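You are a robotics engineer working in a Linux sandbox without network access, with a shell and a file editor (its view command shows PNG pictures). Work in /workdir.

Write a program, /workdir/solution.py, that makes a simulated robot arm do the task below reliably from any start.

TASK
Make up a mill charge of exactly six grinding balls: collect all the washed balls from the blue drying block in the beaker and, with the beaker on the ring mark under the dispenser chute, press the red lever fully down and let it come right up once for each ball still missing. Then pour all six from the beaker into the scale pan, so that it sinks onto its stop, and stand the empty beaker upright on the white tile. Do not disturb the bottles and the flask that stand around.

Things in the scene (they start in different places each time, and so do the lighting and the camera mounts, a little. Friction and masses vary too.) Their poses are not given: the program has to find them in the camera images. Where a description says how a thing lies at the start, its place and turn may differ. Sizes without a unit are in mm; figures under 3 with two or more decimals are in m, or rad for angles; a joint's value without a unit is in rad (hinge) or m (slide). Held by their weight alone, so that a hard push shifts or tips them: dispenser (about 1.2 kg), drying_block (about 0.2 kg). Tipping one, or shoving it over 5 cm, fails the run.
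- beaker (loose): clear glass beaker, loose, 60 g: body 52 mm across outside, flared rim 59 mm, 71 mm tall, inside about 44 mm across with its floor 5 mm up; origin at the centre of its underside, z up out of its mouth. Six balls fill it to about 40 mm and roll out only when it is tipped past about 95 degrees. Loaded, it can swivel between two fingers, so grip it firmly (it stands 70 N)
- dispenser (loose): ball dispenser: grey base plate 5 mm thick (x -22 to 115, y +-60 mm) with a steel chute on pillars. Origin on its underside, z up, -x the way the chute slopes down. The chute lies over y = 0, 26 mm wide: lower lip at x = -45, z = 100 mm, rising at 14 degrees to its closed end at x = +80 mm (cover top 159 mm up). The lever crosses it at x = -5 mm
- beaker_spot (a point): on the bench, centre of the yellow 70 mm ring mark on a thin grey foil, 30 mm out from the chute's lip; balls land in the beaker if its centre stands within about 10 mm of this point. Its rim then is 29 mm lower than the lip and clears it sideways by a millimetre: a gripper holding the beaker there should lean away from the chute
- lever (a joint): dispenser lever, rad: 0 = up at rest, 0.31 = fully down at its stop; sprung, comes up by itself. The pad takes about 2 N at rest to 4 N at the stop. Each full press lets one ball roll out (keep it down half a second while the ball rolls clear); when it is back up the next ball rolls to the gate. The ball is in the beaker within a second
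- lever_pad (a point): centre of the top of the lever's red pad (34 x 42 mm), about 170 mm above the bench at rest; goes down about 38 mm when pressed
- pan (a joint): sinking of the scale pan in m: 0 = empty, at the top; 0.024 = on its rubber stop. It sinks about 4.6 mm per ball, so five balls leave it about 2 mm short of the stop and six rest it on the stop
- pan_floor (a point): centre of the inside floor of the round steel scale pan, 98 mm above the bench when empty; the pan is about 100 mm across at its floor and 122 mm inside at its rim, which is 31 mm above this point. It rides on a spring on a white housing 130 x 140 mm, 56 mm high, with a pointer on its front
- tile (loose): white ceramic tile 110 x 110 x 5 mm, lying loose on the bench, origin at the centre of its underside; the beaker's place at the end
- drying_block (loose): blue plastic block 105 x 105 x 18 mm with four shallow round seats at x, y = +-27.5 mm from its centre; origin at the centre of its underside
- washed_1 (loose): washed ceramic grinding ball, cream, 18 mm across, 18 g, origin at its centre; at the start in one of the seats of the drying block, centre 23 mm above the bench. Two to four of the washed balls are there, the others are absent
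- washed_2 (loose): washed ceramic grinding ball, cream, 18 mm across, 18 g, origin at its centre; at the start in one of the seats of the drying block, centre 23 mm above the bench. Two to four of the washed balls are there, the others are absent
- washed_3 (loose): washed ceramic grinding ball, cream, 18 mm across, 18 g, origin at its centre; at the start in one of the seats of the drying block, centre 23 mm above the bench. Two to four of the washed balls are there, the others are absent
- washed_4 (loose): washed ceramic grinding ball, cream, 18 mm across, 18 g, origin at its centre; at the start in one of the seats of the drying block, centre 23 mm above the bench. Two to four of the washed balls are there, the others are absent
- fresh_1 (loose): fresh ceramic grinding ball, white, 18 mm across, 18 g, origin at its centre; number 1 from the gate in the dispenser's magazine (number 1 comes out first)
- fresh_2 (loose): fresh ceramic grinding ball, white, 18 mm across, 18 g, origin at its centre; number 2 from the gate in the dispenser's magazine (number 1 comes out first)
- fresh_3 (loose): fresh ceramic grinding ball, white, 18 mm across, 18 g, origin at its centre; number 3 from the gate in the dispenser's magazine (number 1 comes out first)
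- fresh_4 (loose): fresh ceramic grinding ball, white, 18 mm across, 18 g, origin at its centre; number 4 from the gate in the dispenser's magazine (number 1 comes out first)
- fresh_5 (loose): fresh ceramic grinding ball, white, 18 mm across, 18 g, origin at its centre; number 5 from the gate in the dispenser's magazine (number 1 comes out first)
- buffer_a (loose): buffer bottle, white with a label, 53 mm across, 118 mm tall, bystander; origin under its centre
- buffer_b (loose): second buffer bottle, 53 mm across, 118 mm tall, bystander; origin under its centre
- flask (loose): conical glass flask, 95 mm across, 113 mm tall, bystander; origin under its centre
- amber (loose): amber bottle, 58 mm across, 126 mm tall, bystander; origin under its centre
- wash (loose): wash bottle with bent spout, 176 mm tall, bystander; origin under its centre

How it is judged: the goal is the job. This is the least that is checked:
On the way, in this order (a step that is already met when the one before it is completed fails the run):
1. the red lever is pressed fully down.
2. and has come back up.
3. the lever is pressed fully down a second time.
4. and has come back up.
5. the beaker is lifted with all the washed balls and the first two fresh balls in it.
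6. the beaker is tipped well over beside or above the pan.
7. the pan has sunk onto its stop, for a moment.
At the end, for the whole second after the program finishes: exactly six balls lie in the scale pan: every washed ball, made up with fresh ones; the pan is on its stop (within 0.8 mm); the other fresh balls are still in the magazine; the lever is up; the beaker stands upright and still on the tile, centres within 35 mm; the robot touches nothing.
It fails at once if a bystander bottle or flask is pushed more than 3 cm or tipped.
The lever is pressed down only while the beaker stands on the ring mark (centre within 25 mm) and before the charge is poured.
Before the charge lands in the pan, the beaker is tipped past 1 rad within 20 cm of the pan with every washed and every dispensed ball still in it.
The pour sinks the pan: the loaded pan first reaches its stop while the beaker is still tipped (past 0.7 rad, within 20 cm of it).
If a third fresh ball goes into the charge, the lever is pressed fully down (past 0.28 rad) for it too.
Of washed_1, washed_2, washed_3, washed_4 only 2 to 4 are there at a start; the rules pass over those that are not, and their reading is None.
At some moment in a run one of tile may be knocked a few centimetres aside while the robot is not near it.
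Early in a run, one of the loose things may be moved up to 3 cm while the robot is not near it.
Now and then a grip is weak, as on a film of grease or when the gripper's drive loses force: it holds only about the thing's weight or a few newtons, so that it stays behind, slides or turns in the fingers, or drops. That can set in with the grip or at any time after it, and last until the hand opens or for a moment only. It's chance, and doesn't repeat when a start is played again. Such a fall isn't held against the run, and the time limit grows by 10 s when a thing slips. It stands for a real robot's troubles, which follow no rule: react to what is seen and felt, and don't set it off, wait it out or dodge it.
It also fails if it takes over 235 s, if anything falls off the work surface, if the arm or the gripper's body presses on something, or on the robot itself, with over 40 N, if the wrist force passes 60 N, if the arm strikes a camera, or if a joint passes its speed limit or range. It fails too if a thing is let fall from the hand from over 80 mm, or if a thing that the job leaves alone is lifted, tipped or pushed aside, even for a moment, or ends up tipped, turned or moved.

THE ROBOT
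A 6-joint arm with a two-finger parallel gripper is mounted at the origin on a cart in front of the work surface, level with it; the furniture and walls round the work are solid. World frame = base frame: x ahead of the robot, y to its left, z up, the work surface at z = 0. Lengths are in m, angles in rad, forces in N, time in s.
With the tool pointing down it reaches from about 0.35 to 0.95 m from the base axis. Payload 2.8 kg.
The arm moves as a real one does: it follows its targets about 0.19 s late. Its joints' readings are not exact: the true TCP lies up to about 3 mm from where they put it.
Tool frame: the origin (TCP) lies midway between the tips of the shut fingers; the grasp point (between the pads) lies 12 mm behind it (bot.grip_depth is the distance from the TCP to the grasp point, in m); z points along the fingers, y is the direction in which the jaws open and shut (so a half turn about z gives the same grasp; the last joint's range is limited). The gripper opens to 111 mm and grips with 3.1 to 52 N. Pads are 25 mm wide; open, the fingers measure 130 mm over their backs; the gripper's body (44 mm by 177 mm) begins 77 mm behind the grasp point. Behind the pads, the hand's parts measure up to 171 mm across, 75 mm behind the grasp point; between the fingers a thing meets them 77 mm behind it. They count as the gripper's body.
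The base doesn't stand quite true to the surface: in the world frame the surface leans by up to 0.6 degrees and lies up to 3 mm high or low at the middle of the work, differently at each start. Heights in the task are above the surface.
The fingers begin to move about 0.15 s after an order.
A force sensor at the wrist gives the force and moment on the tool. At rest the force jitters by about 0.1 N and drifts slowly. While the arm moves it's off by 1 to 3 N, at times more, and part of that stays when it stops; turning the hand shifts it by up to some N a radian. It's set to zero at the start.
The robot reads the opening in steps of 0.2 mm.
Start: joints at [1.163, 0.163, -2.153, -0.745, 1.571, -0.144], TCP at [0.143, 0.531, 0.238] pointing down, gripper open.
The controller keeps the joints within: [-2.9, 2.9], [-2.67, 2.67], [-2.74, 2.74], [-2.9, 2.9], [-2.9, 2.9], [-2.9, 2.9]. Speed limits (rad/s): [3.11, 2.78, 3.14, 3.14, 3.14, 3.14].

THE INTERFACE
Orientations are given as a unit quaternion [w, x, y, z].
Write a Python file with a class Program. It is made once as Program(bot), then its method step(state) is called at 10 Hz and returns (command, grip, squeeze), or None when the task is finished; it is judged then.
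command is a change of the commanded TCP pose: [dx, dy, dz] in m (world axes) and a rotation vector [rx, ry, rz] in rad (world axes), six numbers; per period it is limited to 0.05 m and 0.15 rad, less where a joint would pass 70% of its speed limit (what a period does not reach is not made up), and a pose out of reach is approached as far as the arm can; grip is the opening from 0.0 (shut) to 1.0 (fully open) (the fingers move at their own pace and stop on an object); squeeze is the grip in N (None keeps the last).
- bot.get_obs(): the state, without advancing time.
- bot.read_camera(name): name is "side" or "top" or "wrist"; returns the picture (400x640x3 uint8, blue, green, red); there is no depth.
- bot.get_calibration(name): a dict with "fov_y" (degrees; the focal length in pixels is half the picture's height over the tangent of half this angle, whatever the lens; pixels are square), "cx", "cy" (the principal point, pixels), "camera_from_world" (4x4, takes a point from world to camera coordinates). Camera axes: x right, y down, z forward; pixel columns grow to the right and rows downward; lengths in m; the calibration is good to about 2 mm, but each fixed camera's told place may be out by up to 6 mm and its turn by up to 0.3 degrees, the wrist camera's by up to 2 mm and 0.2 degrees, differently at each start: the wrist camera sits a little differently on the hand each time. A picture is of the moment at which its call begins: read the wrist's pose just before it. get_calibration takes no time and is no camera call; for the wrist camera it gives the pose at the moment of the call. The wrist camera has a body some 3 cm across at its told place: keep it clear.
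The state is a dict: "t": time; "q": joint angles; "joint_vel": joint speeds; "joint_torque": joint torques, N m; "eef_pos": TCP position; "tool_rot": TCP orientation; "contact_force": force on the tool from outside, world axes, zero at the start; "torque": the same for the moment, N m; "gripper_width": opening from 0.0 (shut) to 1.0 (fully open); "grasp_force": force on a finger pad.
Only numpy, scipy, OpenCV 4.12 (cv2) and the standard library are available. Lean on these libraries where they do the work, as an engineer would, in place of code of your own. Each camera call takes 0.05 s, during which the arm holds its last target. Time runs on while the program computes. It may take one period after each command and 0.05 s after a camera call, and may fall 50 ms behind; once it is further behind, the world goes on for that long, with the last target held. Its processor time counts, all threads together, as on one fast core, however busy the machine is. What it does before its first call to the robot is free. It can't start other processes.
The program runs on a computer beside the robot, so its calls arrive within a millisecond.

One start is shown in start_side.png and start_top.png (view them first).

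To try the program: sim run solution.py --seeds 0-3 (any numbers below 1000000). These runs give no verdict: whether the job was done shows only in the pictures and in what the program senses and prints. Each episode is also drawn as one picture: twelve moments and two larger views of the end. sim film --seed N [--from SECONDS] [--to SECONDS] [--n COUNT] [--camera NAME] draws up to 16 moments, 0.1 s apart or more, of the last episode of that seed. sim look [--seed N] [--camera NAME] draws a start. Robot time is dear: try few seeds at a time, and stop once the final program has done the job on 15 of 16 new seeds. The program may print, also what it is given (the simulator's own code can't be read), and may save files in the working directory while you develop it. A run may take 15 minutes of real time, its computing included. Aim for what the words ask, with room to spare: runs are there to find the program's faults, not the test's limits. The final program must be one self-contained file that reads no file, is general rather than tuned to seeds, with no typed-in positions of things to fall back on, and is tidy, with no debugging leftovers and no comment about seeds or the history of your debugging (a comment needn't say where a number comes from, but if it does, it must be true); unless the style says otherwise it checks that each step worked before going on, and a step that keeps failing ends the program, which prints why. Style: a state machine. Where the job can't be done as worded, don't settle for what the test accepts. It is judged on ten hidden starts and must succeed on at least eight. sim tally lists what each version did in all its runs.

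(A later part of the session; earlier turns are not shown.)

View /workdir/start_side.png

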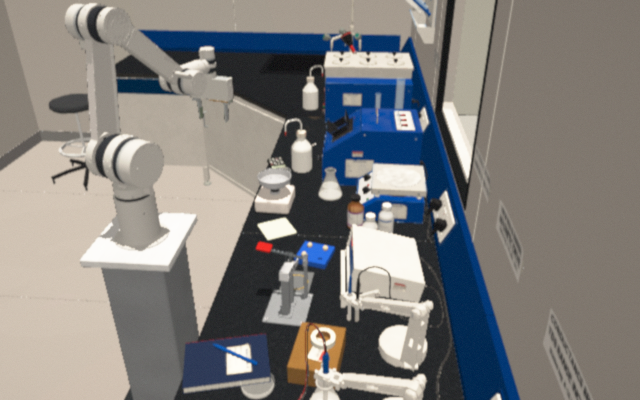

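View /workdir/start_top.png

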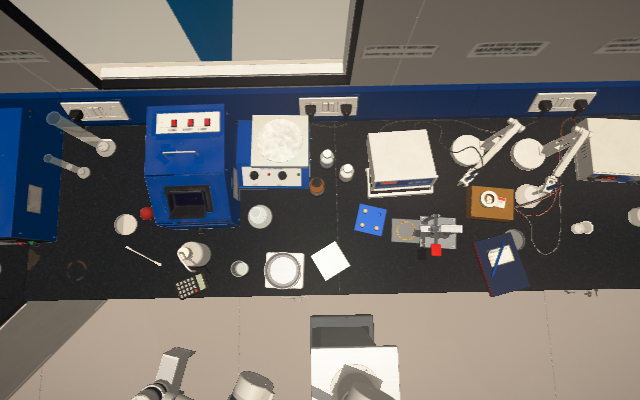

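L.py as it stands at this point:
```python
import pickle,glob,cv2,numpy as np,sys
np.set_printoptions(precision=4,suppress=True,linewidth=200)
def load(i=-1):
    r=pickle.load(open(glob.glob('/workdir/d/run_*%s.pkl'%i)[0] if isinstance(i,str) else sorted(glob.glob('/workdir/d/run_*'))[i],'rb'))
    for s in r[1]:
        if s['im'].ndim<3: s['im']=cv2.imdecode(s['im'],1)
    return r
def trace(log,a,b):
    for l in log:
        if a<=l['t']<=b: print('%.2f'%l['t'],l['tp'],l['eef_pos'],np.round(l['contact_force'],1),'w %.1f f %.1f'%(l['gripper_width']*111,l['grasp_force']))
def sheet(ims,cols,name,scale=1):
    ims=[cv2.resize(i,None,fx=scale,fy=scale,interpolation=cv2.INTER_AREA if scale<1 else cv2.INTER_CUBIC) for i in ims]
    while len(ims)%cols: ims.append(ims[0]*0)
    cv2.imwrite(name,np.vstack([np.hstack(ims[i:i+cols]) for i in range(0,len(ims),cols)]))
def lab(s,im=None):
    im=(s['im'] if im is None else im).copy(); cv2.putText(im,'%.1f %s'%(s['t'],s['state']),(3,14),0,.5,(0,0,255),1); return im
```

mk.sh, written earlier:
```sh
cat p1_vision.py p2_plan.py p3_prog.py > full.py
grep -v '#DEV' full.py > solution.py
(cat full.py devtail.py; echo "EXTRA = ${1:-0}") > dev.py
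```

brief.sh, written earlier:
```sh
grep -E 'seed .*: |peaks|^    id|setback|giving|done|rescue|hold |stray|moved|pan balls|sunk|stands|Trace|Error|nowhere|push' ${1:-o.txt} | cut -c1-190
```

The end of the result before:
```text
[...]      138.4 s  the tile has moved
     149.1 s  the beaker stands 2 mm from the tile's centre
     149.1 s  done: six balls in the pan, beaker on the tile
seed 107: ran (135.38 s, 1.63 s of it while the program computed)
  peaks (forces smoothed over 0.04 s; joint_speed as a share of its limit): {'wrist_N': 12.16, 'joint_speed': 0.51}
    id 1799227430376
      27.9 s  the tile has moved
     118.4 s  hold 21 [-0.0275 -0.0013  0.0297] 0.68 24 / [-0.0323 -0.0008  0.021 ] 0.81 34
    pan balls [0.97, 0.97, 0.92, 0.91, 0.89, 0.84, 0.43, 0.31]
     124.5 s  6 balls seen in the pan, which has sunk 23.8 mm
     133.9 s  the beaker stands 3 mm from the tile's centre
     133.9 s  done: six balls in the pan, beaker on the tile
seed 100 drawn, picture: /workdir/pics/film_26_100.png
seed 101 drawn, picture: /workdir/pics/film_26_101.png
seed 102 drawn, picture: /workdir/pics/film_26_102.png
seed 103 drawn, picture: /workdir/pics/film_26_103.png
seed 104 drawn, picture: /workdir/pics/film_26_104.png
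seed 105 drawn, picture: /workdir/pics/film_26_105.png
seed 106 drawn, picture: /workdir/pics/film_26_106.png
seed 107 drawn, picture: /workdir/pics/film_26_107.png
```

```bash
cd /workdir; grep -A12 'seed 102: ' o.txt; grep -B3 -A12 'stray' o.txt | head -40; grep -E 'change' o.txt | awk '{printf "%.2f ", $NF}'; python3 -c "
from L import *
o=[]
for i,t in (('3977',112.9),('3977',137.4),('3846',113.5),('3803',120.7),('3803',121.4),('1256',136.6),('1256',143.0),('1256',150),('3963',6.5)):
  log,sh,m=load(i); o.append(lab(min([s for s in sh if s['cam']=='wrist'],key=lambda s:abs(s['t']-t))))
sheet(o,3,'a.png')
log,sh,m=load('8827'); o=[s['im'][45:135,271:361] for s in sh if s['state']=='check_beaker' and s['cam']=='wrist']; sheet(o,8,'b.png',2.5)
log,sh,m=load('3803'); trace(log,120.2,121.8)
"
```

View /workdir/a.png

View /workdir/b.png

```text
seed 102: ran (12.84 s, 1.29 s of it while the program computed)
  peaks (forces smoothed over 0.04 s; joint_speed as a share of its limit): {'wrist_N': 1.15, 'joint_speed': 0.28}
  printed:
    id 1799227083963
       0.0 s  survey
       3.1 s  pan [0.4776 0.2999 0.1263] 0.92
       3.1 s  inspect_dispenser
       6.5 s  ring [ 0.4615 -0.0845  0.    ] 0.00
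       6.5 s  setback: the ring mark and the lever are not seen
       6.5 s  inspect_dispenser
       7.7 s  ring [ 0.4615 -0.0845  0.    ] 0.00
       7.7 s  setback: the ring mark and the lever are not seen
       7.7 s  inspect_dispenser
      91.1 s  off [0.004  0.0066 0.0005] change 0.12968180548228508
      91.1 s  find_ball
      92.7 s  block [ 0.5369 -0.0145  0.0398] [0.1039 0.1075]
     107.3 s  stray [0.349 0.634 0.014] []
     108.3 s  stray [0.37  0.581 0.014] []
     111.1 s  ball 5 is in the beaker (it went that way and is nowhere else)
     111.1 s  check_beaker
     114.0 s  beaker [ 0.4761 -0.2229  0.0713] 0.72
     114.0 s  ring [ 0.472  -0.2294  0.0013] 0.89
     114.0 s  off [0.0041 0.0065 0.0016] change 0.0
     114.0 s  press_lever
     114.0 s  room 67 yaw -1.70 lean 0.24
     120.8 s  press 0.03672669897378277 [1.6542 1.1782 3.1172] [-0.0022 -0.0019  0.    ]
     123.7 s  check_beaker
     126.1 s  beaker [ 0.476  -0.222   0.0704] 0.86
     126.1 s  ring [ 0.4716 -0.2292  0.0018] 0.90
     126.1 s  off [0.0043 0.0072 0.0001] change 0.6955660475868018
0.00 1.22 2.65 1.62 1.31 1.37 1.09 0.00 1.24 2.67 1.09 2.11 1.72 2.24 0.00 1.19 2.49 3.58 3.68 1.45 1.45 0.00 1.00 2.26 1.39 1.03 0.13 0.00 0.70 0.00 1.24 2.62 1.66 1.58 1.11 1.70 0.00 1.22 2.64 3.00 3.33 1.78 1.99 0.00 1.12 2.54 1.39 1.08 3.32 1.08 120.22 [ 0.4147 -0.1605  0.1835] [ 0.4128 -0.1597  0.1639] [-0.4 -0.1 -1.4] w 50.2 f 49.4
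120.33 [ 0.4147 -0.1605  0.188 ] [ 0.4123 -0.1596  0.1743] [-1.6  0.7 -1. ] w 50.2 f 49.4
120.42 [ 0.4147 -0.1606  0.1882] [ 0.4122 -0.1595  0.1821] [-1.3  0.2 -2.1] w 50.2 f 49.4
120.53 [ 0.4145 -0.1608  0.1886] [ 0.4136 -0.1582  0.1862] [-0.7  0.2 -1.2] w 50.2 f 49.4
120.62 [ 0.4144 -0.1611  0.1892] [ 0.4145 -0.1563  0.1864] [ 0.1  0.4 -3. ] w 50.2 f 49.4
120.72 [ 0.4142 -0.1614  0.1897] [ 0.4171 -0.157   0.1884] [-0.7  0.1 -2.5] w 50.2 f 49.4
120.88 [ 0.4141 -0.1616  0.1899] [ 0.4163 -0.1581  0.1894] [-0.9 -0.8 -0.8] w 50.2 f 49.4
120.97 [ 0.4141 -0.1617  0.1899] [ 0.4164 -0.1576  0.1893] [ 0.9 -0.6 -1.3] w 50.2 f 49.4
121.08 [ 0.4142 -0.1615  0.1896] [ 0.4161 -0.1576  0.189 ] [ 0.1 -0.6 -1.9] w 50.2 f 49.4
121.17 [ 0.4143 -0.1613  0.1891] [ 0.416  -0.1579  0.1891] [ 0.6 -0.1 -0.8] w 50.2 f 49.4
121.28 [ 0.4145 -0.1609  0.1886] [ 0.4161 -0.1581  0.1892] [-0.5  0.7 -2.6] w 50.2 f 49.4
121.38 [ 0.4146 -0.1606  0.1882] [ 0.4162 -0.1583  0.1891] [-0.2 -0.8 -3.1] w 50.2 f 49.4
121.53 [ 0.4146 -0.1606  0.1882] [ 0.4162 -0.1588  0.1891] [-0.9  0.2 -1.4] w 50.2 f 49.4
121.62 [ 0.4146 -0.1606  0.1882] [ 0.4163 -0.1591  0.1891] [-0.2  0.2 -2.2] w 50.2 f 49.4
121.72 [ 0.4146 -0.1606  0.1882] [ 0.4158 -0.1591  0.1887] [-0.1  0.1 -2.3] w 50.2 f 49.4
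```

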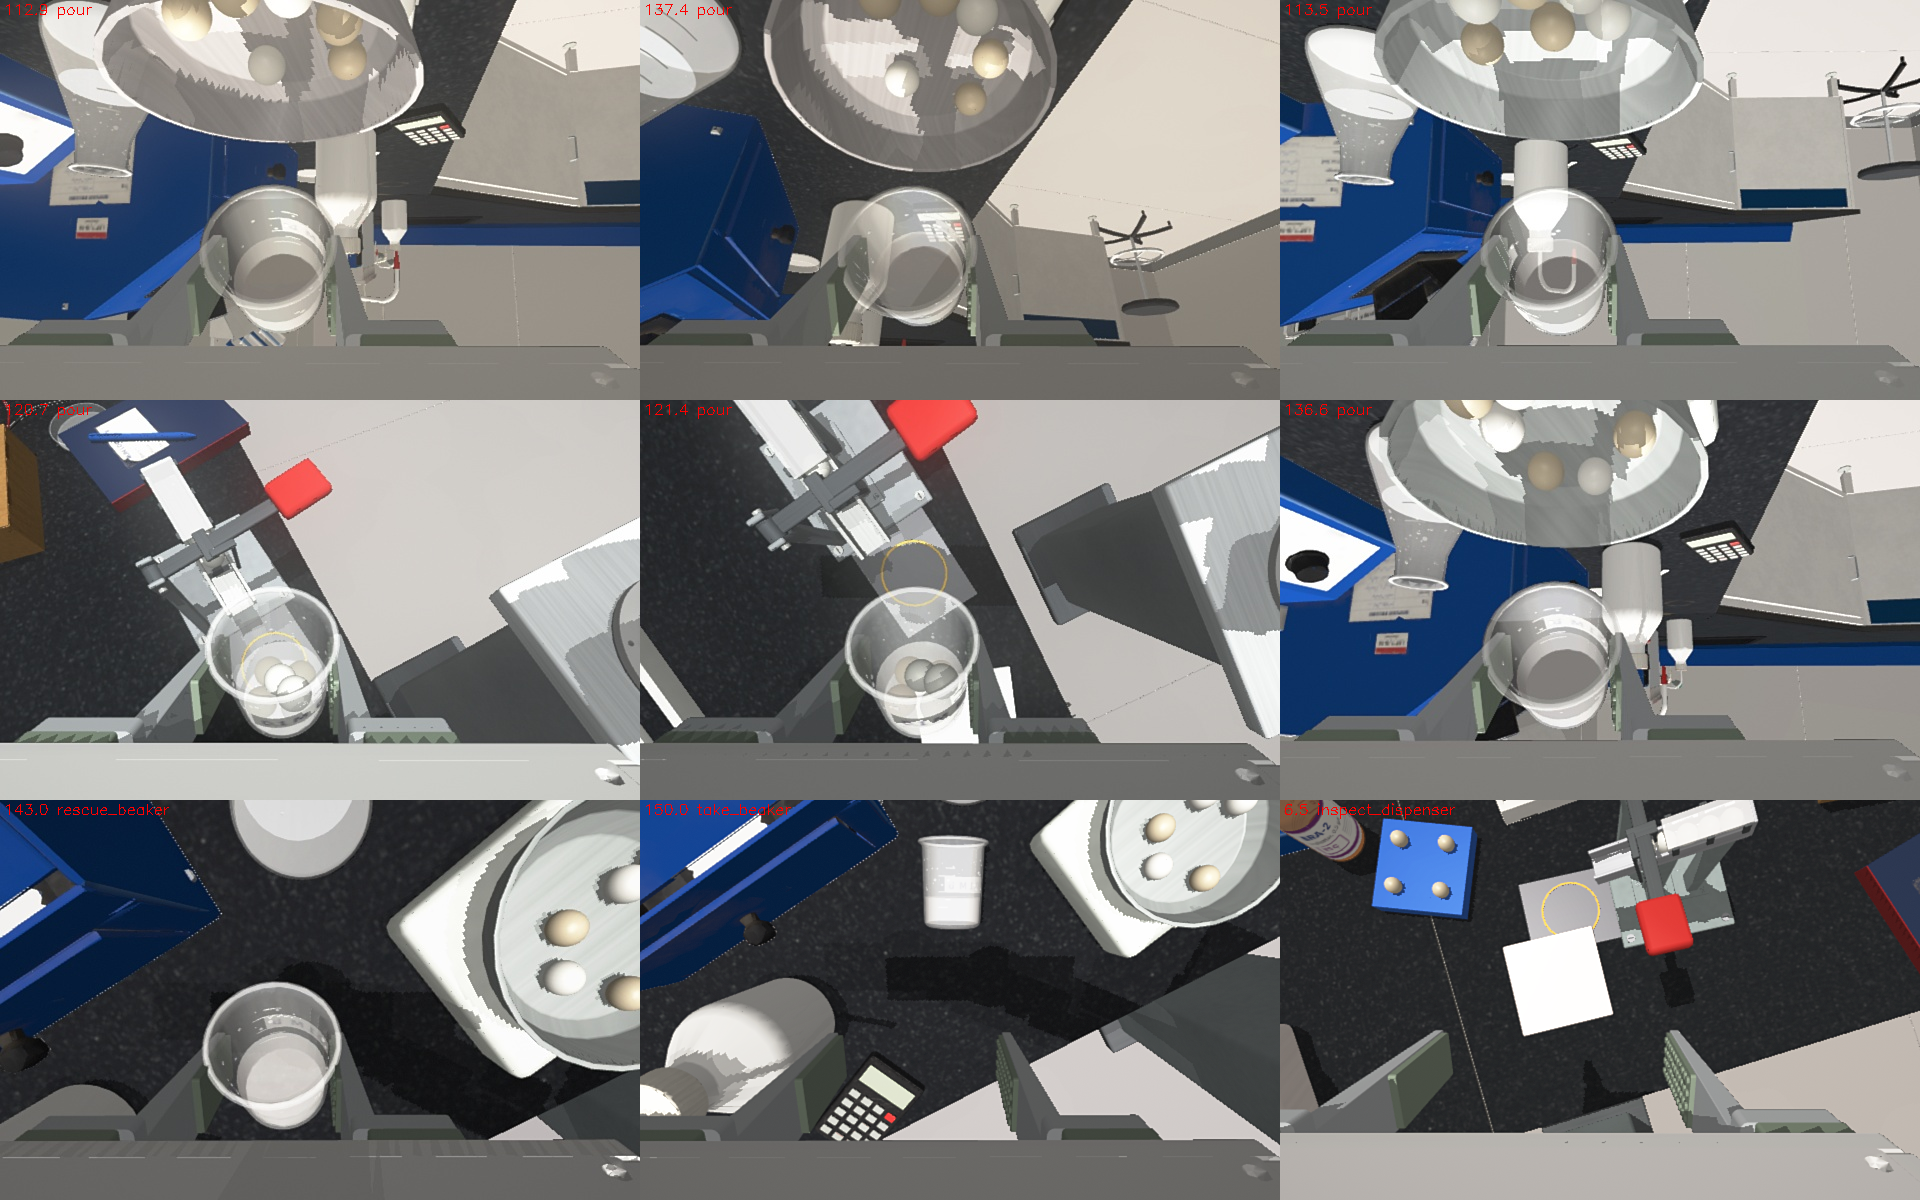

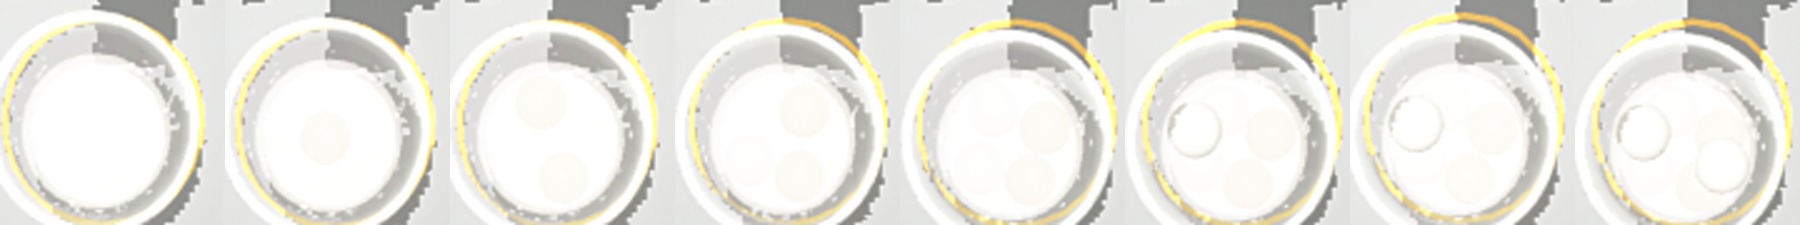

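```bash
cd /workdir && wc -l p1_vision.py p2_plan.py p3_prog.py && cat p1_vision.py
```

```bash
cd /workdir && cat p2_plan.py; cat L.py ed.py mk.sh devtail.py brief.sh
```

```bash
cd /workdir && sed -n 1,480p p3_prog.py
```

```bash
cd /workdir && sed -n '481,$p' p3_prog.py
```

```text
  398 p1_vision.py
  284 p2_plan.py
  823 p3_prog.py
 1505 total
"""Make up a charge of six grinding balls in a beaker and pour it into the scale pan.

The top camera finds everything roughly and maps the clutter; the wrist camera measures each
thing just before it is handled and checks the result. The job is the state machine in Program.
Lengths are in m, angles in rad, forces in N.
"""
from collections import Counter
from dataclasses import dataclass, replace
from functools import cached_property

import cv2
import numpy as np
from scipy import ndimage
from scipy.optimize import least_squares, minimize
from scipy.spatial.transform import Rotation

cv2.setNumThreads(1)

# ---------------------------------------------------------------- the things

CHARGE = 6
BALL_R, BALL_Z = 0.009, 0.023
BEAKER_R, BEAKER_H, RIM_R = 0.026, 0.071, 0.0295
RIM_LINE_R, RIM_LINE_Z = 0.0276, 0.0685     # the bright line that the glass rim shows
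BLOCK_SIZE, BLOCK_H, SEAT_OFFSET = 0.105, 0.018, 0.0275
TILE_SIZE, TILE_H = 0.110, 0.005
PAN_R, PAN_H, PAN_DEPTH, PAN_TRAVEL = 0.0617, 0.129, 0.031, 0.024
HOUSING_SIZE, HOUSING_H = (0.130, 0.140), 0.056
RING_R = 0.034
PAD_SIZE, PAD_H, PAD_TRAVEL = (0.034, 0.042), 0.170, 0.038
PAD_FROM_MARK = np.array([0.062, -0.0765])   # along the dispenser's axes
WORK_LOW, WORK_HIGH = np.array([0.25, -0.60]), np.array([0.90, 0.75])   # the area searched
UP = np.array([0.0, 0.0, 1.0])


def heading(angle):
    return np.array([np.cos(angle), np.sin(angle), 0.0])


def bearing(vector):
    return np.arctan2(vector[1], vector[0])


def wrap(angle):
    return (angle + np.pi) % (2 * np.pi) - np.pi


def flat_distance(a, b):
    return np.linalg.norm((a - b)[:2])


def circle(centre, radius, count=72):
    angles = np.linspace(0, 2 * np.pi, count, endpoint=False)
    return centre + radius * np.c_[np.cos(angles), np.sin(angles), np.zeros(count)]


@dataclass(frozen=True)
class Solid:
    """An upright box with rounded corners; pos is the centre of its underside."""
    pos: np.ndarray
    height: float
    size: tuple = (0.0, 0.0)
    yaw: float = 0.0
    radius: float = 0.0

    def at(self, x, y, z=0.0):
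        return self.pos + x * heading(self.yaw) + y * heading(self.yaw + np.pi / 2) + z * UP

    def flat_gap(self, points):
        axes = np.c_[heading(self.yaw), heading(self.yaw + np.pi / 2)]
        over = np.abs((points - self.pos) @ axes) - np.array(self.size) / 2
        return np.linalg.norm(np.maximum(over, 0), axis=-1) + np.minimum(over.max(-1), 0) - self.radius

    def gap(self, points):
        z = points[..., 2] - self.pos[2]
        return np.maximum(self.flat_gap(points), np.maximum(z - self.height, -z))

    def outline(self):
        x, y = np.array(self.size) / 2
        return np.vstack([circle(self.at(i * x, j * y, z), self.radius, 16)
                          for i in (-1, 1) for j in (-1, 1) for z in (0, self.height)])


def dispenser_solids(mark):
    """Lip, chute with pillars, base plate, hinge post and lever, placed from the ring mark."""
    def box(x0, x1, y0, y1, z0, z1):
        return Solid(mark.at((x0 + x1) / 2, (y0 + y1) / 2, z0), z1 - z0, (x1 - x0, y1 - y0), mark.yaw)
    return [box(0.030, 0.060, -0.014, 0.014, 0.095, 0.125), box(0.055, 0.160, -0.018, 0.018, 0.0, 0.162),
            box(0.053, 0.190, -0.060, 0.060, 0.0, 0.005), box(0.048, 0.095, 0.0, 0.056, 0.0, 0.175),
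            box(0.044, 0.080, -0.100, 0.0, 0.150, 0.177)]


# ---------------------------------------------------------------- seeing

class View:
    """A picture together with the calibration of its moment."""

    def __init__(self, calibration, image, correction=np.zeros(3)):
        focal = image.shape[0] / 2 / np.tan(np.radians(calibration["fov_y"]) / 2)
        lens = np.array([[focal, 0, calibration["cx"]], [0, focal, calibration["cy"]], [0, 0, 1]])
        from_world = np.array(calibration["camera_from_world"])
        from_world[:3, 3] -= from_world[:3, :3] @ correction
        self.matrix = lens @ from_world[:3]
        self.eye = np.linalg.inv(from_world)[:3, 3]
        self.image = image

    def project(self, points):
        h = points @ self.matrix[:, :3].T + self.matrix[:, 3]
        return h[..., :2] / h[..., 2:]

    def sample(self, picture, points):
        pixels = self.project(points)
        return ndimage.map_coordinates(picture, [pixels[..., 1], pixels[..., 0]], order=1)

    def silhouette(self, outlines):
        mask = np.zeros(self.image.shape[:2], np.uint8)
        for points in outlines:
            cv2.fillConvexPoly(mask, cv2.convexHull(np.round(self.project(points)).astype(np.int32)), 1)
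        return mask

    def rescale(self, point, factor):
        """Where a thing lies that is factor times as large as it looked at point."""
        return self.eye + (point - self.eye) * factor


class Plane:
    """A level grid on which pictures are redrawn true to scale: columns along x, rows along y."""

    def __init__(self, low, high, z, step):
        self.origin, self.step = np.array([low[0], low[1], z]), step
        self.size = tuple(np.round((high - low)[:2] / step).astype(int) + 1)

    @classmethod
    def around(cls, centre, reach, step):
        return cls(centre - reach, centre + reach, centre[2], step)

    def draw(self, view, picture):
        grid = np.c_[[self.step, 0, 0, 0], [0, self.step, 0, 0], np.r_[self.origin, 1]]
        return cv2.warpPerspective(picture, view.matrix @ grid, self.size,
                                   flags=cv2.INTER_LINEAR | cv2.WARP_INVERSE_MAP)

    def point(self, column, row):
        return self.origin + self.step * np.array([column, row, 0.0])

    def points(self):
        rows, columns = np.mgrid[:self.size[1], :self.size[0]]
        return self.origin + self.step * np.dstack([columns, rows, 0 * rows])

    def lookup(self, picture, points):
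        cells = (points - self.origin) / self.step
        return ndimage.map_coordinates(picture, [cells[..., 1], cells[..., 0]], order=1, mode="nearest")

    def band(self, inner, outer):
        """An averaging kernel between two radii."""
        n = int(outer / self.step) + 1
        r = np.hypot(*np.mgrid[-n:n + 1, -n:n + 1]) * self.step
        kernel = np.clip(np.minimum(r - inner, outer - r) / self.step + 0.5, 0, 1)
        return (kernel / kernel.sum()).astype(np.float32)

    def band_mean(self, picture, inner, outer):
        return cv2.filter2D(picture, -1, self.band(inner, outer))

    def peak(self, score):
        _, value, _, cell = cv2.minMaxLoc(score)
        return self.point(*cell), value

    def peaks(self, score, count, apart=0.04):
        score, found = score.copy(), []
        for _ in range(count):
            found.append(self.peak(score))
            cv2.circle(score, cv2.minMaxLoc(score)[3], round(apart / self.step), float(score.min()), -1)
        return found


def disc(size):
    return cv2.getStructuringElement(cv2.MORPH_ELLIPSE, (size, size))


def channels(view):
    return cv2.split(view.image.astype(np.float32))


def brightness(view):
    return cv2.cvtColor(view.image, cv2.COLOR_BGR2GRAY).astype(np.float32)


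def whiteness(view):
    blue, green, red = channels(view)
    return np.log(np.maximum(np.minimum(np.minimum(blue, green), red), 50)) / 1.5


def blueness(view):
    blue, _, red = channels(view)
    return np.clip((blue - red - 30) / 50, 0, 1) * np.clip((blue - 70) / 50, 0, 1)


def redness(view):
    blue, green, red = channels(view)
    return np.clip((red - np.maximum(blue, green) - 40) / 120, 0, 1)


def yellowness(view):
    blue, green, red = channels(view)
    return cv2.morphologyEx(np.maximum(np.minimum(red, green) - blue, 0), cv2.MORPH_TOPHAT, disc(9))


def warmth(view):
    blue, _, red = channels(view)
    return red - blue


def rim_lines(view, width=7):
    """Thin bright lines and, where the ground is glaring white, thin dark ones."""
    grey = brightness(view)
    ground = cv2.morphologyEx(grey, cv2.MORPH_CLOSE, disc(width))
    glare = cv2.blur(np.float32(grey > 243), (2 * width + 1,) * 2) > 0.4
    return np.minimum(np.where(glare & (ground > 243), ground - grey,
                               cv2.morphologyEx(grey, cv2.MORPH_TOPHAT, disc(width))), 60)


def roundness(plane, pictures, inner, outer, faint):
    """For each cell, how well the edges between two radii run round it (0 to 1)."""
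    along, across, total = 0, 0, faint ** 2
    for picture in pictures:
        rows, columns = np.gradient(cv2.GaussianBlur(picture, (0, 0), 0.8))
        along, across = along + columns ** 2 - rows ** 2, across + 2 * rows * columns
        total = total + rows ** 2 + columns ** 2
    ring = plane.band(inner, outer)
    n = len(ring) // 2
    angle = 2 * np.float32(np.arctan2(*np.mgrid[-n:n + 1, -n:n + 1]))
    return cv2.filter2D(along / total, -1, ring * np.cos(angle)) + cv2.filter2D(across / total, -1, ring * np.sin(angle))


def edge_flux(picture, faint):
    """A field whose sum over a patch is the length of its outline that is brighter on the inside."""
    smooth = cv2.GaussianBlur(picture, (0, 0), 1.0)
    rows, columns = np.gradient(smooth)
    strength = np.hypot(rows, columns) + faint
    return -np.gradient(rows / strength, axis=0) - np.gradient(columns / strength, axis=1)


def match_box(view, feature, size, height, near=None, within=0.07, step=0.004):
    """The box whose top best matches a rectangular patch of the feature, and the match (0 to 1)."""
    plane = work_plane(height) if near is None else Plane.around(near + height * UP, 0.16, step)
    flux = edge_flux(plane.draw(view, feature), 0.02) * plane.step / (2 * sum(size))
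    allowed = 1 if near is None else np.float32(np.linalg.norm((plane.points() - near)[..., :2], axis=2) < within)
    n = int(np.hypot(*size) / 2 / plane.step) + 2
    rows, columns = np.mgrid[-n:n + 1, -n:n + 1]
    cells = np.dstack([columns, rows, 0 * rows]) * plane.step
    best = None, -np.inf
    for yaw in np.arange(0, np.pi / 2 if size[0] == size[1] else np.pi, 20 * plane.step):
        inside = np.clip(0.5 - Solid(np.zeros(3), height, size, yaw).flat_gap(cells) / plane.step, 0, 1)
        point, score = plane.peak(allowed * cv2.filter2D(flux, -1, np.float32(inside)))
        if score > best[1]:
            best = Solid(point - height * UP, height, size, yaw), score
    return best


def fit_circle(view, feature, guess, radius, reach, least):
    """The centre of a level circular line of known radius near guess, and the share of it seen."""
    plane = Plane.around(guess, radius + reach, 0.001)
    picture = plane.draw(view, feature)
    trials = [(*plane.peak(plane.band_mean(picture, r - 0.001, r + 0.001)), r)
              for r in radius * np.array([0.96, 1.0, 1.04])]
    centre, _, seen_radius = max(trials, key=lambda trial: trial[1])
    rays = circle(np.zeros(3), 1.0)
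    offsets = np.linspace(-0.003, 0.003, 25)
    for _ in range(2):
        profiles = view.sample(feature, centre + rays[:, None] * (seen_radius + offsets)[:, None])
        found = profiles.max(1) > least
        if found.sum() < 12:
            return guess, 0.0
        weights = np.maximum(profiles - profiles.max(1, keepdims=True) / 2, 0)[found]
        points = centre + rays[found] * (seen_radius + weights @ offsets / weights.sum(1))[:, None]
        fit = least_squares(lambda v: np.hypot(*(points[:, :2] - v[:2]).T) - v[2],
                            [*centre[:2], seen_radius], loss="cauchy", f_scale=0.0004)
        centre, seen_radius = np.array([*fit.x[:2], guess[2]]), fit.x[2]
    return view.rescale(centre, radius / seen_radius), np.sum(np.abs(fit.fun) < 0.0008) / len(rays)


def work_plane(z, step=0.004):
    return Plane(WORK_LOW, WORK_HIGH, z, step)


def things_mask(view):
    """The pixels of the top picture that are not the dark bench."""
    value = view.image.max(2)
    ground = np.minimum(cv2.morphologyEx(cv2.medianBlur(value, 3), cv2.MORPH_OPEN, disc(31)), 85)
    mask = (value > ground + 35) | (value - view.image.min(2) > 35)
    return cv2.morphologyEx(mask.astype(np.uint8), cv2.MORPH_OPEN, np.ones((2, 2), np.uint8))


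def spot_scale(view):
    """The scale's housing in the top picture: the rings of the pan's rim, wall and floor on a white box."""
    plane, white = work_plane(PAN_H, 0.003), whiteness(view)
    rings = roundness(plane, [plane.draw(view, brightness(view))], PAN_R - 0.018, PAN_R + 0.004, 8)
    filled = plane.band_mean(plane.draw(view, np.float32(things_mask(view))), 0, PAN_R)
    found = []
    for rim, score in plane.peaks(rings * (filled > 0.6), 4):
        housing, match = match_box(view, white, HOUSING_SIZE, HOUSING_H, rim - PAN_H * UP, 0.02)
        found.append((score + match, housing.pos))
    rough = max(found, key=lambda pair: pair[0])[1]
    return match_box(view, white, HOUSING_SIZE, HOUSING_H, rough, 0.01, 0.002)[0]


def spot_beakers(view, free):
    """The likeliest places of the beaker in the top picture: a thin rim above a pale floor."""
    floor, rim = work_plane(0.005, 0.002), work_plane(RIM_LINE_Z, 0.002)
    grey = brightness(view)
    low, high = floor.draw(view, grey), rim.draw(view, grey)
    lines = rim.draw(view, cv2.morphologyEx(grey, cv2.MORPH_TOPHAT, disc(5)).clip(0, 60))
    score = (2 * rim.band_mean(lines, RIM_LINE_R - 0.002, RIM_LINE_R + 0.002)
             + np.minimum(floor.band_mean(low, 0, 0.018), 150) / 2 - floor.band_mean(low, 0.034, 0.044) / 2
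             - rim.band_mean(high, 0.034, 0.040) / 2)
    return [point * [1, 1, 0] for point, _ in floor.peaks(score * floor.draw(view, free), 3)]


def red_patches(view):
    """Up to two places in the top picture that could be the lever's pad."""
    plane = work_plane(PAD_H)
    red = plane.draw(view, redness(view))
    patches = plane.band_mean(red, 0, 0.018) - plane.band_mean(red, 0.03, 0.04)
    return [point for point, score in plane.peaks(patches, 2) if score > 0.3]


def spot_mark(view):
    """The ring mark in the top picture, from a red pad and the way foil and base plate lie to it."""
    things = np.float32(things_mask(view))
    x, y = np.mgrid[0.0:0.215:0.005, -0.085:0.086:0.005].reshape(2, -1, 1)
    inside = ((np.abs(y) < np.where(x < 0.053, 0.045, 0.06)) & (x < 0.19)).ravel()

    def match(mark):
        seen = view.sample(things, mark.at(x, y))
        return seen[inside].mean() - seen[~inside].mean()
    marks = [Solid(Solid(pad, 0.0, yaw=yaw).at(*-PAD_FROM_MARK, -PAD_H), 0.0, yaw=yaw, radius=RING_R)
             for pad in red_patches(view) for yaw in np.arange(-np.pi, np.pi, 0.04)]
    return max(marks, key=match, default=None)


def measure_patch(view, feature, guess, reach):
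    """The smallest rectangle round the largest patch of a feature near guess: centre, sides, turn."""
    plane = Plane.around(guess, reach, 0.0005)
    patch = (plane.draw(view, feature) > 0.5).astype(np.uint8)
    outlines, _ = cv2.findContours(patch, cv2.RETR_EXTERNAL, cv2.CHAIN_APPROX_SIMPLE)
    if not outlines:
        return guess, np.zeros(2), 0.0
    centre, sides, turn = cv2.minAreaRect(max(outlines, key=cv2.contourArea))
    return plane.point(*centre), np.array(sides) * plane.step, np.radians(turn)


def seated_balls(view, block):
    """The centres of the balls in the drying block's seats."""
    pale = 1 - blueness(view)
    balls = []
    for i in (-1, 1):
        for j in (-1, 1):
            centre, sides, _ = measure_patch(view, pale, block.at(i * SEAT_OFFSET, j * SEAT_OFFSET, BALL_Z), 0.016)
            seen = view.sample(warmth(view), circle(centre, 0.005, 12))
            if sides.min() > 0.013 and np.median(seen) > -20:
                balls.append(centre)
    return balls


def ball_outlines(view, centre, reach, step, count):
    """The likeliest places of balls level with centre and within reach of it, each with its roundness."""
    plane = Plane.around(centre, reach + 0.015, step)
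    pictures = [plane.draw(view, brightness(view)), 3 * plane.draw(view, warmth(view))]
    score = roundness(plane, pictures, BALL_R - 0.0007, BALL_R + 0.0007, 2.5)
    return plane.peaks(score * (np.linalg.norm(plane.points() - centre, axis=2) < reach), count, 0.015)


def count_in_pan(view, rim):
    found = ball_outlines(view, rim - (PAN_DEPTH - BALL_R) * UP, 0.046, 0.00075, CHARGE + 2)
    print("pan balls", [round(v, 2) for _, v in found]) #DEV
    return sum(score > 0.5 for _, score in found)


def loose_balls(view, centre, reach):
    """Ball-sized pale round things that lie low within reach of a place, best first."""
    pale, warm = brightness(view), warmth(view)
    return [point for point, score in ball_outlines(view, centre * [1, 1, 0] + 0.014 * UP, reach, 0.001, 15)
            if score > 0.6 and view.sample(pale, circle(point, 0.004, 8)).mean() > 70
            and view.sample(warm, circle(point, 0.004, 8)).mean() > 0]


def beaker_contents(view, beaker):
    """A picture of what lies in the beaker, centred on it."""
    return Plane.around(beaker + 0.017 * UP, 0.019, 0.001).draw(view, np.float32(view.image))


def contents_change(before, after):
    """The area that differs between two looks into the beaker, in balls; the exposure may have drifted."""
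    gain = np.median((after + 1) / (before + 1))
    white = 255 * min(gain, 1)
    difference = np.minimum(after, white) - np.minimum(gain * before, white)
    grey_and_warm = np.dstack([difference.mean(2), difference[..., 2] - difference[..., 0]])
    changed = (cv2.blur(np.abs(grey_and_warm), (3, 3)) > [4, 2]).any(2) & (disc(len(after)) > 0)
    return cv2.morphologyEx(np.uint8(changed), cv2.MORPH_OPEN, disc(5)).sum() * 0.001 ** 2 / (np.pi * BALL_R ** 2)
```

```text


# ---------------------------------------------------------------- the arm and what is in its way

OPENING = 0.111
SHOULDER_H, UPPER_ARM, FOREARM, WRIST_LINK, WRIST_SIDE, HAND = 0.2974, 0.4162, 0.3506, 0.2192, 0.0791, 0.2319
TCP = np.zeros(3)                           # places in the tool frame
GRASP = np.array([0.0, 0.0, -0.0115])
EYE = np.array([0.072, 0.019, -0.162])
YAWS = np.arange(-np.pi, np.pi, np.pi / 12)


@dataclass(frozen=True)
class Pose:
    """A tool pose with level jaws. The camera is on the side of the hand that yaw points to;
    a positive lean swings the fingers that way, so that the hand leans back from it."""
    pos: np.ndarray
    yaw: float
    lean: float = 0.0

    @classmethod
    def placing(cls, offset, point, yaw, lean=0.0):
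        """The pose that brings an offset in the tool frame to a point, within the last joint's range."""
        yaw = bearing(point) + wrap(yaw - bearing(point))
        return cls(point - cls(point, yaw, lean).axes @ offset, yaw, lean)

    @cached_property
    def axes(self):
        ahead, c, s = heading(self.yaw), np.cos(self.lean), np.sin(self.lean)
        return np.column_stack([c * ahead + s * UP, heading(self.yaw - np.pi / 2), s * ahead - c * UP])

    def at(self, offset):
        return self.pos + offset @ self.axes.T

    def shifted(self, vector):
        return replace(self, pos=self.pos + vector)

    def raised(self, rise):
        return self.shifted(rise * UP)

    def withdrawn(self, distance):
        return self.shifted(-distance * self.axes[:, 2])

    def toward(self, other, share, pivot=TCP):
        """A pose on the way to another, on which the pivot travels in a straight line."""
        yaw, lean = self.yaw + share * (other.yaw - self.yaw), self.lean + share * (other.lean - self.lean)
        point = self.at(pivot) + share * (other.at(pivot) - self.at(pivot))
        return Pose(point - Pose(point, yaw, lean).axes @ pivot, yaw, lean)

    def steps_to(self, other, pivot=TCP):
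        turn = np.hypot(other.yaw - self.yaw, other.lean - self.lean)
        count = 2 + int(max(np.linalg.norm(other.pos - self.pos) / 0.025, turn / 0.2))
        return [self.toward(other, share, pivot) for share in np.linspace(0, 1, count)]


@dataclass(frozen=True)
class Hold:
    """How the beaker sits in the hand: its origin in the tool frame, and the lean that makes it upright."""
    base: np.ndarray
    lean: float

    @classmethod
    def at_height(cls, height, lean):
        """The hold on a standing beaker whose axis passes the grasp point at some height."""
        return cls(GRASP - cls(TCP, lean).point(0, height), lean)

    def point(self, ahead, up):
        """A point in the beaker's middle plane, in the tool frame."""
        return self.base + np.array([ahead, 0, up]) @ Pose(TCP, 0.0, self.lean).axes

    def differs(self, other):
        shift = other.point(0, RIM_LINE_Z) - self.point(0, RIM_LINE_Z)
        return np.linalg.norm(shift) > 0.007 or abs(other.lean - self.lean) > 0.22

    def pose(self, place, yaw, tilt=0.0):
        """The pose that has the beaker's origin at place, its mouth tipped by tilt towards yaw."""
        return Pose.placing(self.base, place, yaw, self.lean - tilt)

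    def pouring(self, pan, yaw, tilt):
        """The pose that has the beaker's lip over the pan and all of the beaker just above the pan's rim."""
        lip = pan - 0.015 * heading(yaw) + (PAN_H + 0.01 + BEAKER_H * max(np.cos(tilt), 0)) * UP
        return Pose.placing(self.point(RIM_R, BEAKER_H), lip, yaw, self.lean - tilt)

    def lifting(self, place, yaw, mark):
        """The poses that lift the beaker off a place; at the mark its rim is tipped out from under the lip."""
        if flat_distance(place, mark.pos) > 0.03:
            return [self.pose(place + up * UP, yaw) for up in (0.007, 0.045)]
        return [self.pose(place - out * heading(mark.yaw) + up * UP, yaw, tilt)
                for out, up, tilt in ((0, 0.007, 0), (0, 0.013, -0.16), (0.003, 0.028, -0.16), (0.04, 0.05, 0))]


class HeldBeaker:
    """Finds the beaker in the hand, in a wrist picture calibrated in the tool frame."""
    RAYS = circle(TCP, 1.0, 40)

    def __init__(self, view):
        self.view = view
        self.lines = cv2.GaussianBlur(np.minimum(rim_lines(view, 11), 40), (0, 0), 1.5)
        self.grey = cv2.GaussianBlur(brightness(view), (0, 0), 1.0)

    def match(self, rims, leans):
        """How well rim and floor show, for rows of rim centres and leans."""
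        c, s = np.cos(leans)[:, None], np.sin(leans)[:, None]
        rays = self.RAYS[:, :1] * np.hstack([c, 0 * c, s])[:, None] + self.RAYS * [0, 1, 0]
        floors = (rims - (RIM_LINE_Z - 0.005) * np.hstack([s, 0 * c, -c]))[:, None]
        step = self.view.sample(self.grey, floors + 0.0205 * rays) - self.view.sample(self.grey, floors + 0.027 * rays)
        return (self.view.sample(self.lines, rims[:, None] + RIM_LINE_R * rays) + step.clip(-30, 30) / 2).mean(1)

    def refine(self, rim, lean):
        scale = np.array([0.002, 0.002, 0.002, 0.1])
        start = np.r_[rim, lean] / scale
        fit = minimize(lambda v: -self.match((v * scale)[None, :3], (v * scale)[3:])[0], start, method="Nelder-Mead",
                       options={"initial_simplex": start + 0.5 * np.eye(5, 4), "xatol": 0.1, "fatol": 0.2})
        *rim, lean = fit.x * scale
        return Hold(rim - Hold(TCP, lean).point(0, RIM_LINE_Z), lean), -fit.fun

    def match_at(self, hold):
        return self.match(hold.point(0, RIM_LINE_Z)[None], np.array([hold.lean]))[0]

    def near(self, hold):
        return self.refine(hold.point(0, RIM_LINE_Z), hold.lean)

    def anywhere(self, hold):
        """Search all the ways in which the beaker can have slid and swivelled between the pads."""
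        lean, up, ahead = np.mgrid[-1.3:1.5:0.14, -0.008:0.04:0.004, -0.012:0.0121:0.002].reshape(3, -1)
        c, s = np.cos(lean), np.sin(lean)
        rims = GRASP + np.c_[up * s + ahead * c, np.full_like(up, hold.base[1]), ahead * s - up * c]
        best = self.match(rims, lean).argmax()
        return self.refine(rims[best], lean[best])


def arm_for(pose):
    """The places of the elbow and the two wrist joints, and how far inside the arm's range the pose is."""
    x, y, z = pose.axes.T
    wrist = pose.pos - HAND * z
    turn = bearing(wrist) - np.arcsin(min(WRIST_SIDE / np.hypot(*wrist[:2]), 1))
    out, side = heading(turn), heading(turn + np.pi / 2)
    pitch = np.arctan2(-z[2], z @ out)
    link = np.sin(pitch) * out + np.cos(pitch) * UP
    joint = wrist - WRIST_LINK * link
    ahead, above = joint @ out, joint[2] - SHOULDER_H
    span = np.hypot(ahead, above)
    rise = np.arctan2(above, ahead) + np.arccos(
        min((UPPER_ARM ** 2 + span ** 2 - FOREARM ** 2) / (2 * UPPER_ARM * span), 1))
    elbow = SHOULDER_H * UP + UPPER_ARM * (np.cos(rise) * out + np.sin(rise) * UP)
    roll = np.arctan2(y @ link, x @ link)
    margin = min(span - 0.185, 0.75 - span, ahead - 0.15, joint[2] - 0.065,
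                 0.97 - abs(z @ side), (2.85 - abs(roll)) / 10, (pitch - 0.7) / 10, (2.8 - pitch) / 10)
    return elbow, joint, wrist, margin


def hand_spheres(opening, hold):
    """Rows of x, y, z, radius in the tool frame that cover the hand, its camera and its load."""
    rows = [(x, side * (opening / 2 + r), z, r) for side in (-1, 1) for x in (-0.008, 0.008)
            for z, r in ((-0.005, 0.005), (-0.03, 0.006), (-0.055, 0.008), (-0.075, 0.010))]
    rows += [(0, y, z, 0.027) for y in np.linspace(-0.07, 0.07, 7) for z in (-0.108, -0.14)]
    rows += [(0, 0, z, 0.04) for z in (-0.19, -0.23, -0.27)] + [(*EYE, 0.022)]
    if hold:
        rows += [(*hold.point(ahead, up) + [0, side, 0], 0.012)
                 for ahead, side, _ in circle(TCP, 0.016, 8) for up in (0.01, 0.036, 0.061)]
    return np.array(rows)


class Scene:
    """Where the things are, and how far the robot would be from them."""
    SMALL, TALL, FURNITURE = 0.13, 0.18, 0.33   # heights allowed for clutter of growing footprint

    def __init__(self):
        self.pan = self.housing = self.mark = self.block = self.tile = self.beaker = None
        self.sunk = 0.0         # how far the pan has sunk
        self.grid = work_plane(0.0)
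        self.bench = None       # the part of the grid that is bench
        self.things = None      # the clutter's pixels in the top picture
        self.clutter = []       # (height, map of the distance to the clutter of that height)

    def solids(self, ignore=()):
        groups = {"pan": [Solid(self.pan, PAN_H - self.sunk, radius=PAN_R + 0.003), self.housing],
                  "dispenser": dispenser_solids(self.mark),
                  "block": [self.block, replace(self.block, height=BALL_Z + BALL_R, size=(0.073, 0.073))],
                  "tile": [self.tile],
                  "beaker": [] if self.beaker is None else [Solid(self.beaker, BEAKER_H, radius=RIM_R)]}
        return [solid for name, group in groups.items() if name not in ignore for solid in group]

    def known_pixels(self, view, ignore=()):
        foil = Solid(self.mark.pos, 0.0, (0.12, 0.10), self.mark.yaw)
        return view.silhouette([solid.outline() for solid in [foil] + self.solids(ignore)])

    def map_bench(self, view):
        """The bench is the large dark area, and everything behind its front edge."""
        dark = cv2.morphologyEx(self.grid.draw(view, 1 - things_mask(view)), cv2.MORPH_OPEN, disc(5))
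        outlines, _ = cv2.findContours(dark, cv2.RETR_EXTERNAL, cv2.CHAIN_APPROX_SIMPLE)
        hull = cv2.fillConvexPoly(np.zeros_like(dark), cv2.convexHull(max(outlines, key=cv2.contourArea)), 1)
        self.bench = cv2.erode(np.maximum.accumulate(hull, axis=1), disc(7))

    def map_clutter(self, view, hidden):
        """Map whatever else stands on the bench; where the arm hides it, the last look counts."""
        seen = things_mask(view) if self.things is None else np.where(hidden, self.things, things_mask(view))
        self.things = seen & (1 - cv2.dilate(self.known_pixels(view), disc(7)))
        taken = cv2.morphologyEx(self.grid.draw(view, self.things) & self.bench, cv2.MORPH_OPEN, disc(3))
        taken = np.uint8(ndimage.binary_fill_holes(cv2.morphologyEx(taken, cv2.MORPH_CLOSE, disc(3))))

        def wider_than(mask, width):
            _, labels, stats, _ = cv2.connectedComponentsWithStats(mask)
            return mask * (stats[:, 2:4].max(1) * self.grid.step > width)[labels]
        layers = ((self.SMALL, wider_than(taken, 0.034)),
                  (self.TALL, wider_than(cv2.morphologyEx(taken, cv2.MORPH_OPEN, disc(11)), 0.11)),
                  (self.FURNITURE, cv2.morphologyEx(taken, cv2.MORPH_OPEN, np.ones((71, 71), np.uint8))))
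        self.clutter = [(height, self.grid.step * (cv2.distanceTransform(1 - mask, cv2.DIST_L2, 5)
                                                   - cv2.distanceTransform(mask, cv2.DIST_L2, 5)))
                        for height, mask in layers]

    def solid_gap(self, points, ignore=()):
        return np.min([solid.gap(points) for solid in self.solids(ignore)], axis=0)

    def clutter_gap(self, points):
        return np.min([np.maximum(self.grid.lookup(distance, points), points[..., 2] - height)
                       for height, distance in self.clutter], axis=0)

    def gap(self, points, ignore=()):
        return np.minimum(self.solid_gap(points, ignore), self.clutter_gap(points))

    def clearance(self, poses, opening, hold=None, ignore=(), spare=0.0):
        """The least gap between the robot and the things over some poses; -1 if one is out of reach."""
        spheres = hand_spheres(opening, hold)
        points = []
        for pose in poses:
            _, joint, wrist, margin = arm_for(pose)
            if margin < spare or pose.at(EYE)[2] < 0.04:
                return -1.0
            points.append(np.vstack([pose.at(spheres[:, :3]), np.linspace(joint, wrist, 5)]))
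        points, radii = np.array(points), np.r_[spheres[:, 3], 0.06, [0.04] * 4]
        known = (self.solid_gap(points, ignore) - radii).min()
        # The clutter is mapped larger than it is; the known things are not, so cutting into them counts for more.
        return min(known, 5 * known, (self.clutter_gap(points) - radii).min())

    def roomiest(self, options, yaw, opening, hold=None, ignore=(), enough=0.025):
        """Of some options (lists of poses), the one with most room, and that room; a turn from yaw costs a little.
        Only those count that leave the arm range to spare, also for coming down from above."""
        def effort(poses):
            return 0.004 * abs(poses[0].yaw - yaw)
        best, best_value, best_room = None, -np.inf, -1.0
        for poses in sorted(options, key=effort):
            if enough - effort(poses) <= best_value:
                break
            from_above = all(arm_for(poses[0].raised(rise))[3] > 0.01 for rise in (0.06, 0.12, 0.18, 0.24))
            room = self.clearance(poses, opening, hold, ignore, 0.018) if from_above else -1.0
            value = min(room, enough) - effort(poses)
            if value > best_value:
                best, best_value, best_room = poses, value, room
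        return best, best_room

    def route(self, start, goal, opening, hold=None):
        """Waypoints up, across and down: the lowest crossing that has room, or else the roomiest.
        Where the arm cannot turn a leaning hand, it is straightened for the turn."""
        pivot = hold.base if hold else TCP
        at_ends = min(self.clearance([start, goal], opening, hold), 0.0) - 0.004

        def room_along(*poses):
            return self.clearance([p for a, b in zip(poses, poses[1:]) for p in a.steps_to(b, pivot)], opening, hold)
        best, best_room = None, -0.01
        for straighten in (False, True):
            for z in np.arange(min(start.pos[2], goal.pos[2]), 0.34, 0.015):
                first, last = (pose.raised(max(z - pose.pos[2], 0)) for pose in (start, goal))
                way = [first, replace(first, lean=0.0), replace(last, lean=0.0), last] if straighten else [first, last]
                room = room_along(*way)
                if room > best_room + 0.002 and min(room_along(start, first), room_along(last, goal)) > at_ends:
                    best, best_room = way + [goal], room
                if best_room > 0.017:
                    return best
        return best

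    def standing_place(self, things):
        """The place at the mark with most room for the beaker from some low things, and that room."""
        places = np.vstack([self.mark.pos] + [circle(self.mark.pos, r, 16) for r in (0.0025, 0.005)])
        room = np.min([thing.flat_gap(places) for thing in things], axis=0) - BEAKER_R
        best = np.argmax(np.minimum(room, 0.008) - 0.1 * np.linalg.norm(places - self.mark.pos, axis=1))
        return places[best], room[best]

    def free_places(self, near):
        """Places where the beaker can stand on the bare bench or on the tile, nearest first."""
        places = self.grid.points()[::4, ::4][cv2.erode(self.bench, disc(17))[::4, ::4] > 0]
        places = places[(self.gap(places + 0.003 * UP) > RIM_R + 0.015) & (self.mark.flat_gap(places) > 0.04)]
        places = np.vstack([places, self.tile.pos + TILE_H * UP])
        return places[np.argsort(np.linalg.norm(places - near, axis=1))]
import pickle,glob,cv2,numpy as np,sys
np.set_printoptions(precision=4,suppress=True,linewidth=200)
def load(i=-1):
    r=pickle.load(open(glob.glob('/workdir/d/run_*%s.pkl'%i)[0] if isinstance(i,str) else sorted(glob.glob('/workdir/d/run_*'))[i],'rb'))
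    for s in r[1]:
        if s['im'].ndim<3: s['im']=cv2.imdecode(s['im'],1)
    return r
def trace(log,a,b):
    for l in log:
        if a<=l['t']<=b: print('%.2f'%l['t'],l['tp'],l['eef_pos'],np.round(l['contact_force'],1),'w %.1f f %.1f'%(l['gripper_width']*111,l['grasp_force']))
def sheet(ims,cols,name,scale=1):
    ims=[cv2.resize(i,None,fx=scale,fy=scale,interpolation=cv2.INTER_AREA if scale<1 else cv2.INTER_CUBIC) for i in ims]
    while len(ims)%cols: ims.append(ims[0]*0)
    cv2.imwrite(name,np.vstack([np.hstack(ims[i:i+cols]) for i in range(0,len(ims),cols)]))
def lab(s,im=None):
    im=(s['im'] if im is None else im).copy(); cv2.putText(im,'%.1f %s'%(s['t'],s['state']),(3,14),0,.5,(0,0,255),1); return im
class F:
    def __init__(s,n): s.n=n; s.s=open('/workdir/'+n).read()
    def sub(s,a,b):
        assert a in s.s,a
        s.s=s.s.replace(a,b); return s
    def cut(s,a,b,new):
        i=s.s.index(a); j=s.s.index(b,i) if b else len(s.s); s.s=s.s[:i]+new+s.s[j:]; return s
    def save(s): open('/workdir/'+s.n,'w').write(s.s)
cat p1_vision.py p2_plan.py p3_prog.py > full.py
grep -v '#DEV' full.py > solution.py
(cat full.py devtail.py; echo "EXTRA = ${1:-0}") > dev.py


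import pickle, time, os
np.set_printoptions(precision=4, suppress=True, linewidth=200)
_P = Program
class Program(_P):
    def __init__(s, bot):
        s.shots = []; s.log = []; s.msgs = []; s.n = 0; s.name = ''; s.id = '%d' % (time.time()*1000); print('id', s.id)
        super().__init__(bot)
    def report(s, text):
        super().report(text); s.msgs.append((s.obs['t'], str(text)))
        if ' ' not in str(text): s.name = text
    def view(s, name):
        cal = s.bot.get_calibration(name)
        v = super().view(name)
        s.shots.append(dict(t=s.obs['t'], cam=name, cal=cal, im=cv2.imencode('.png' if name=='wrist' and not s.hold else '.jpg', v.image)[1], state=s.name, obs=s.obs, hold=s.hold and (s.hold.base, s.hold.lean), n=s.balls_in, beaker=s.scene.beaker, pan=s.scene.pan, mark=s.scene.mark and (s.scene.mark.pos, s.scene.mark.yaw), tile=s.scene.tile and s.scene.tile.pos))
        return v
    def step(s, st):
        s.log.append(dict(st, tp=s.target.pos, op=s.opening, state=s.name)); s.n += 1
        s.obs = st
        try: r = super().step(st)
        except Exception:
            import traceback; traceback.print_exc(file=__import__('sys').stdout); r = None
        if r is None or s.n % 500 == 0:
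            pickle.dump((s.log, s.shots, s.msgs), open('/workdir/d/run_%s.pkl' % s.id, 'wb'))
        return r
grep -E 'seed .*: |peaks|^    id|setback|giving|done|rescue|hold |stray|moved|pan balls|sunk|stands|Trace|Error|nowhere|push' ${1:-o.txt} | cut -c1-190
```

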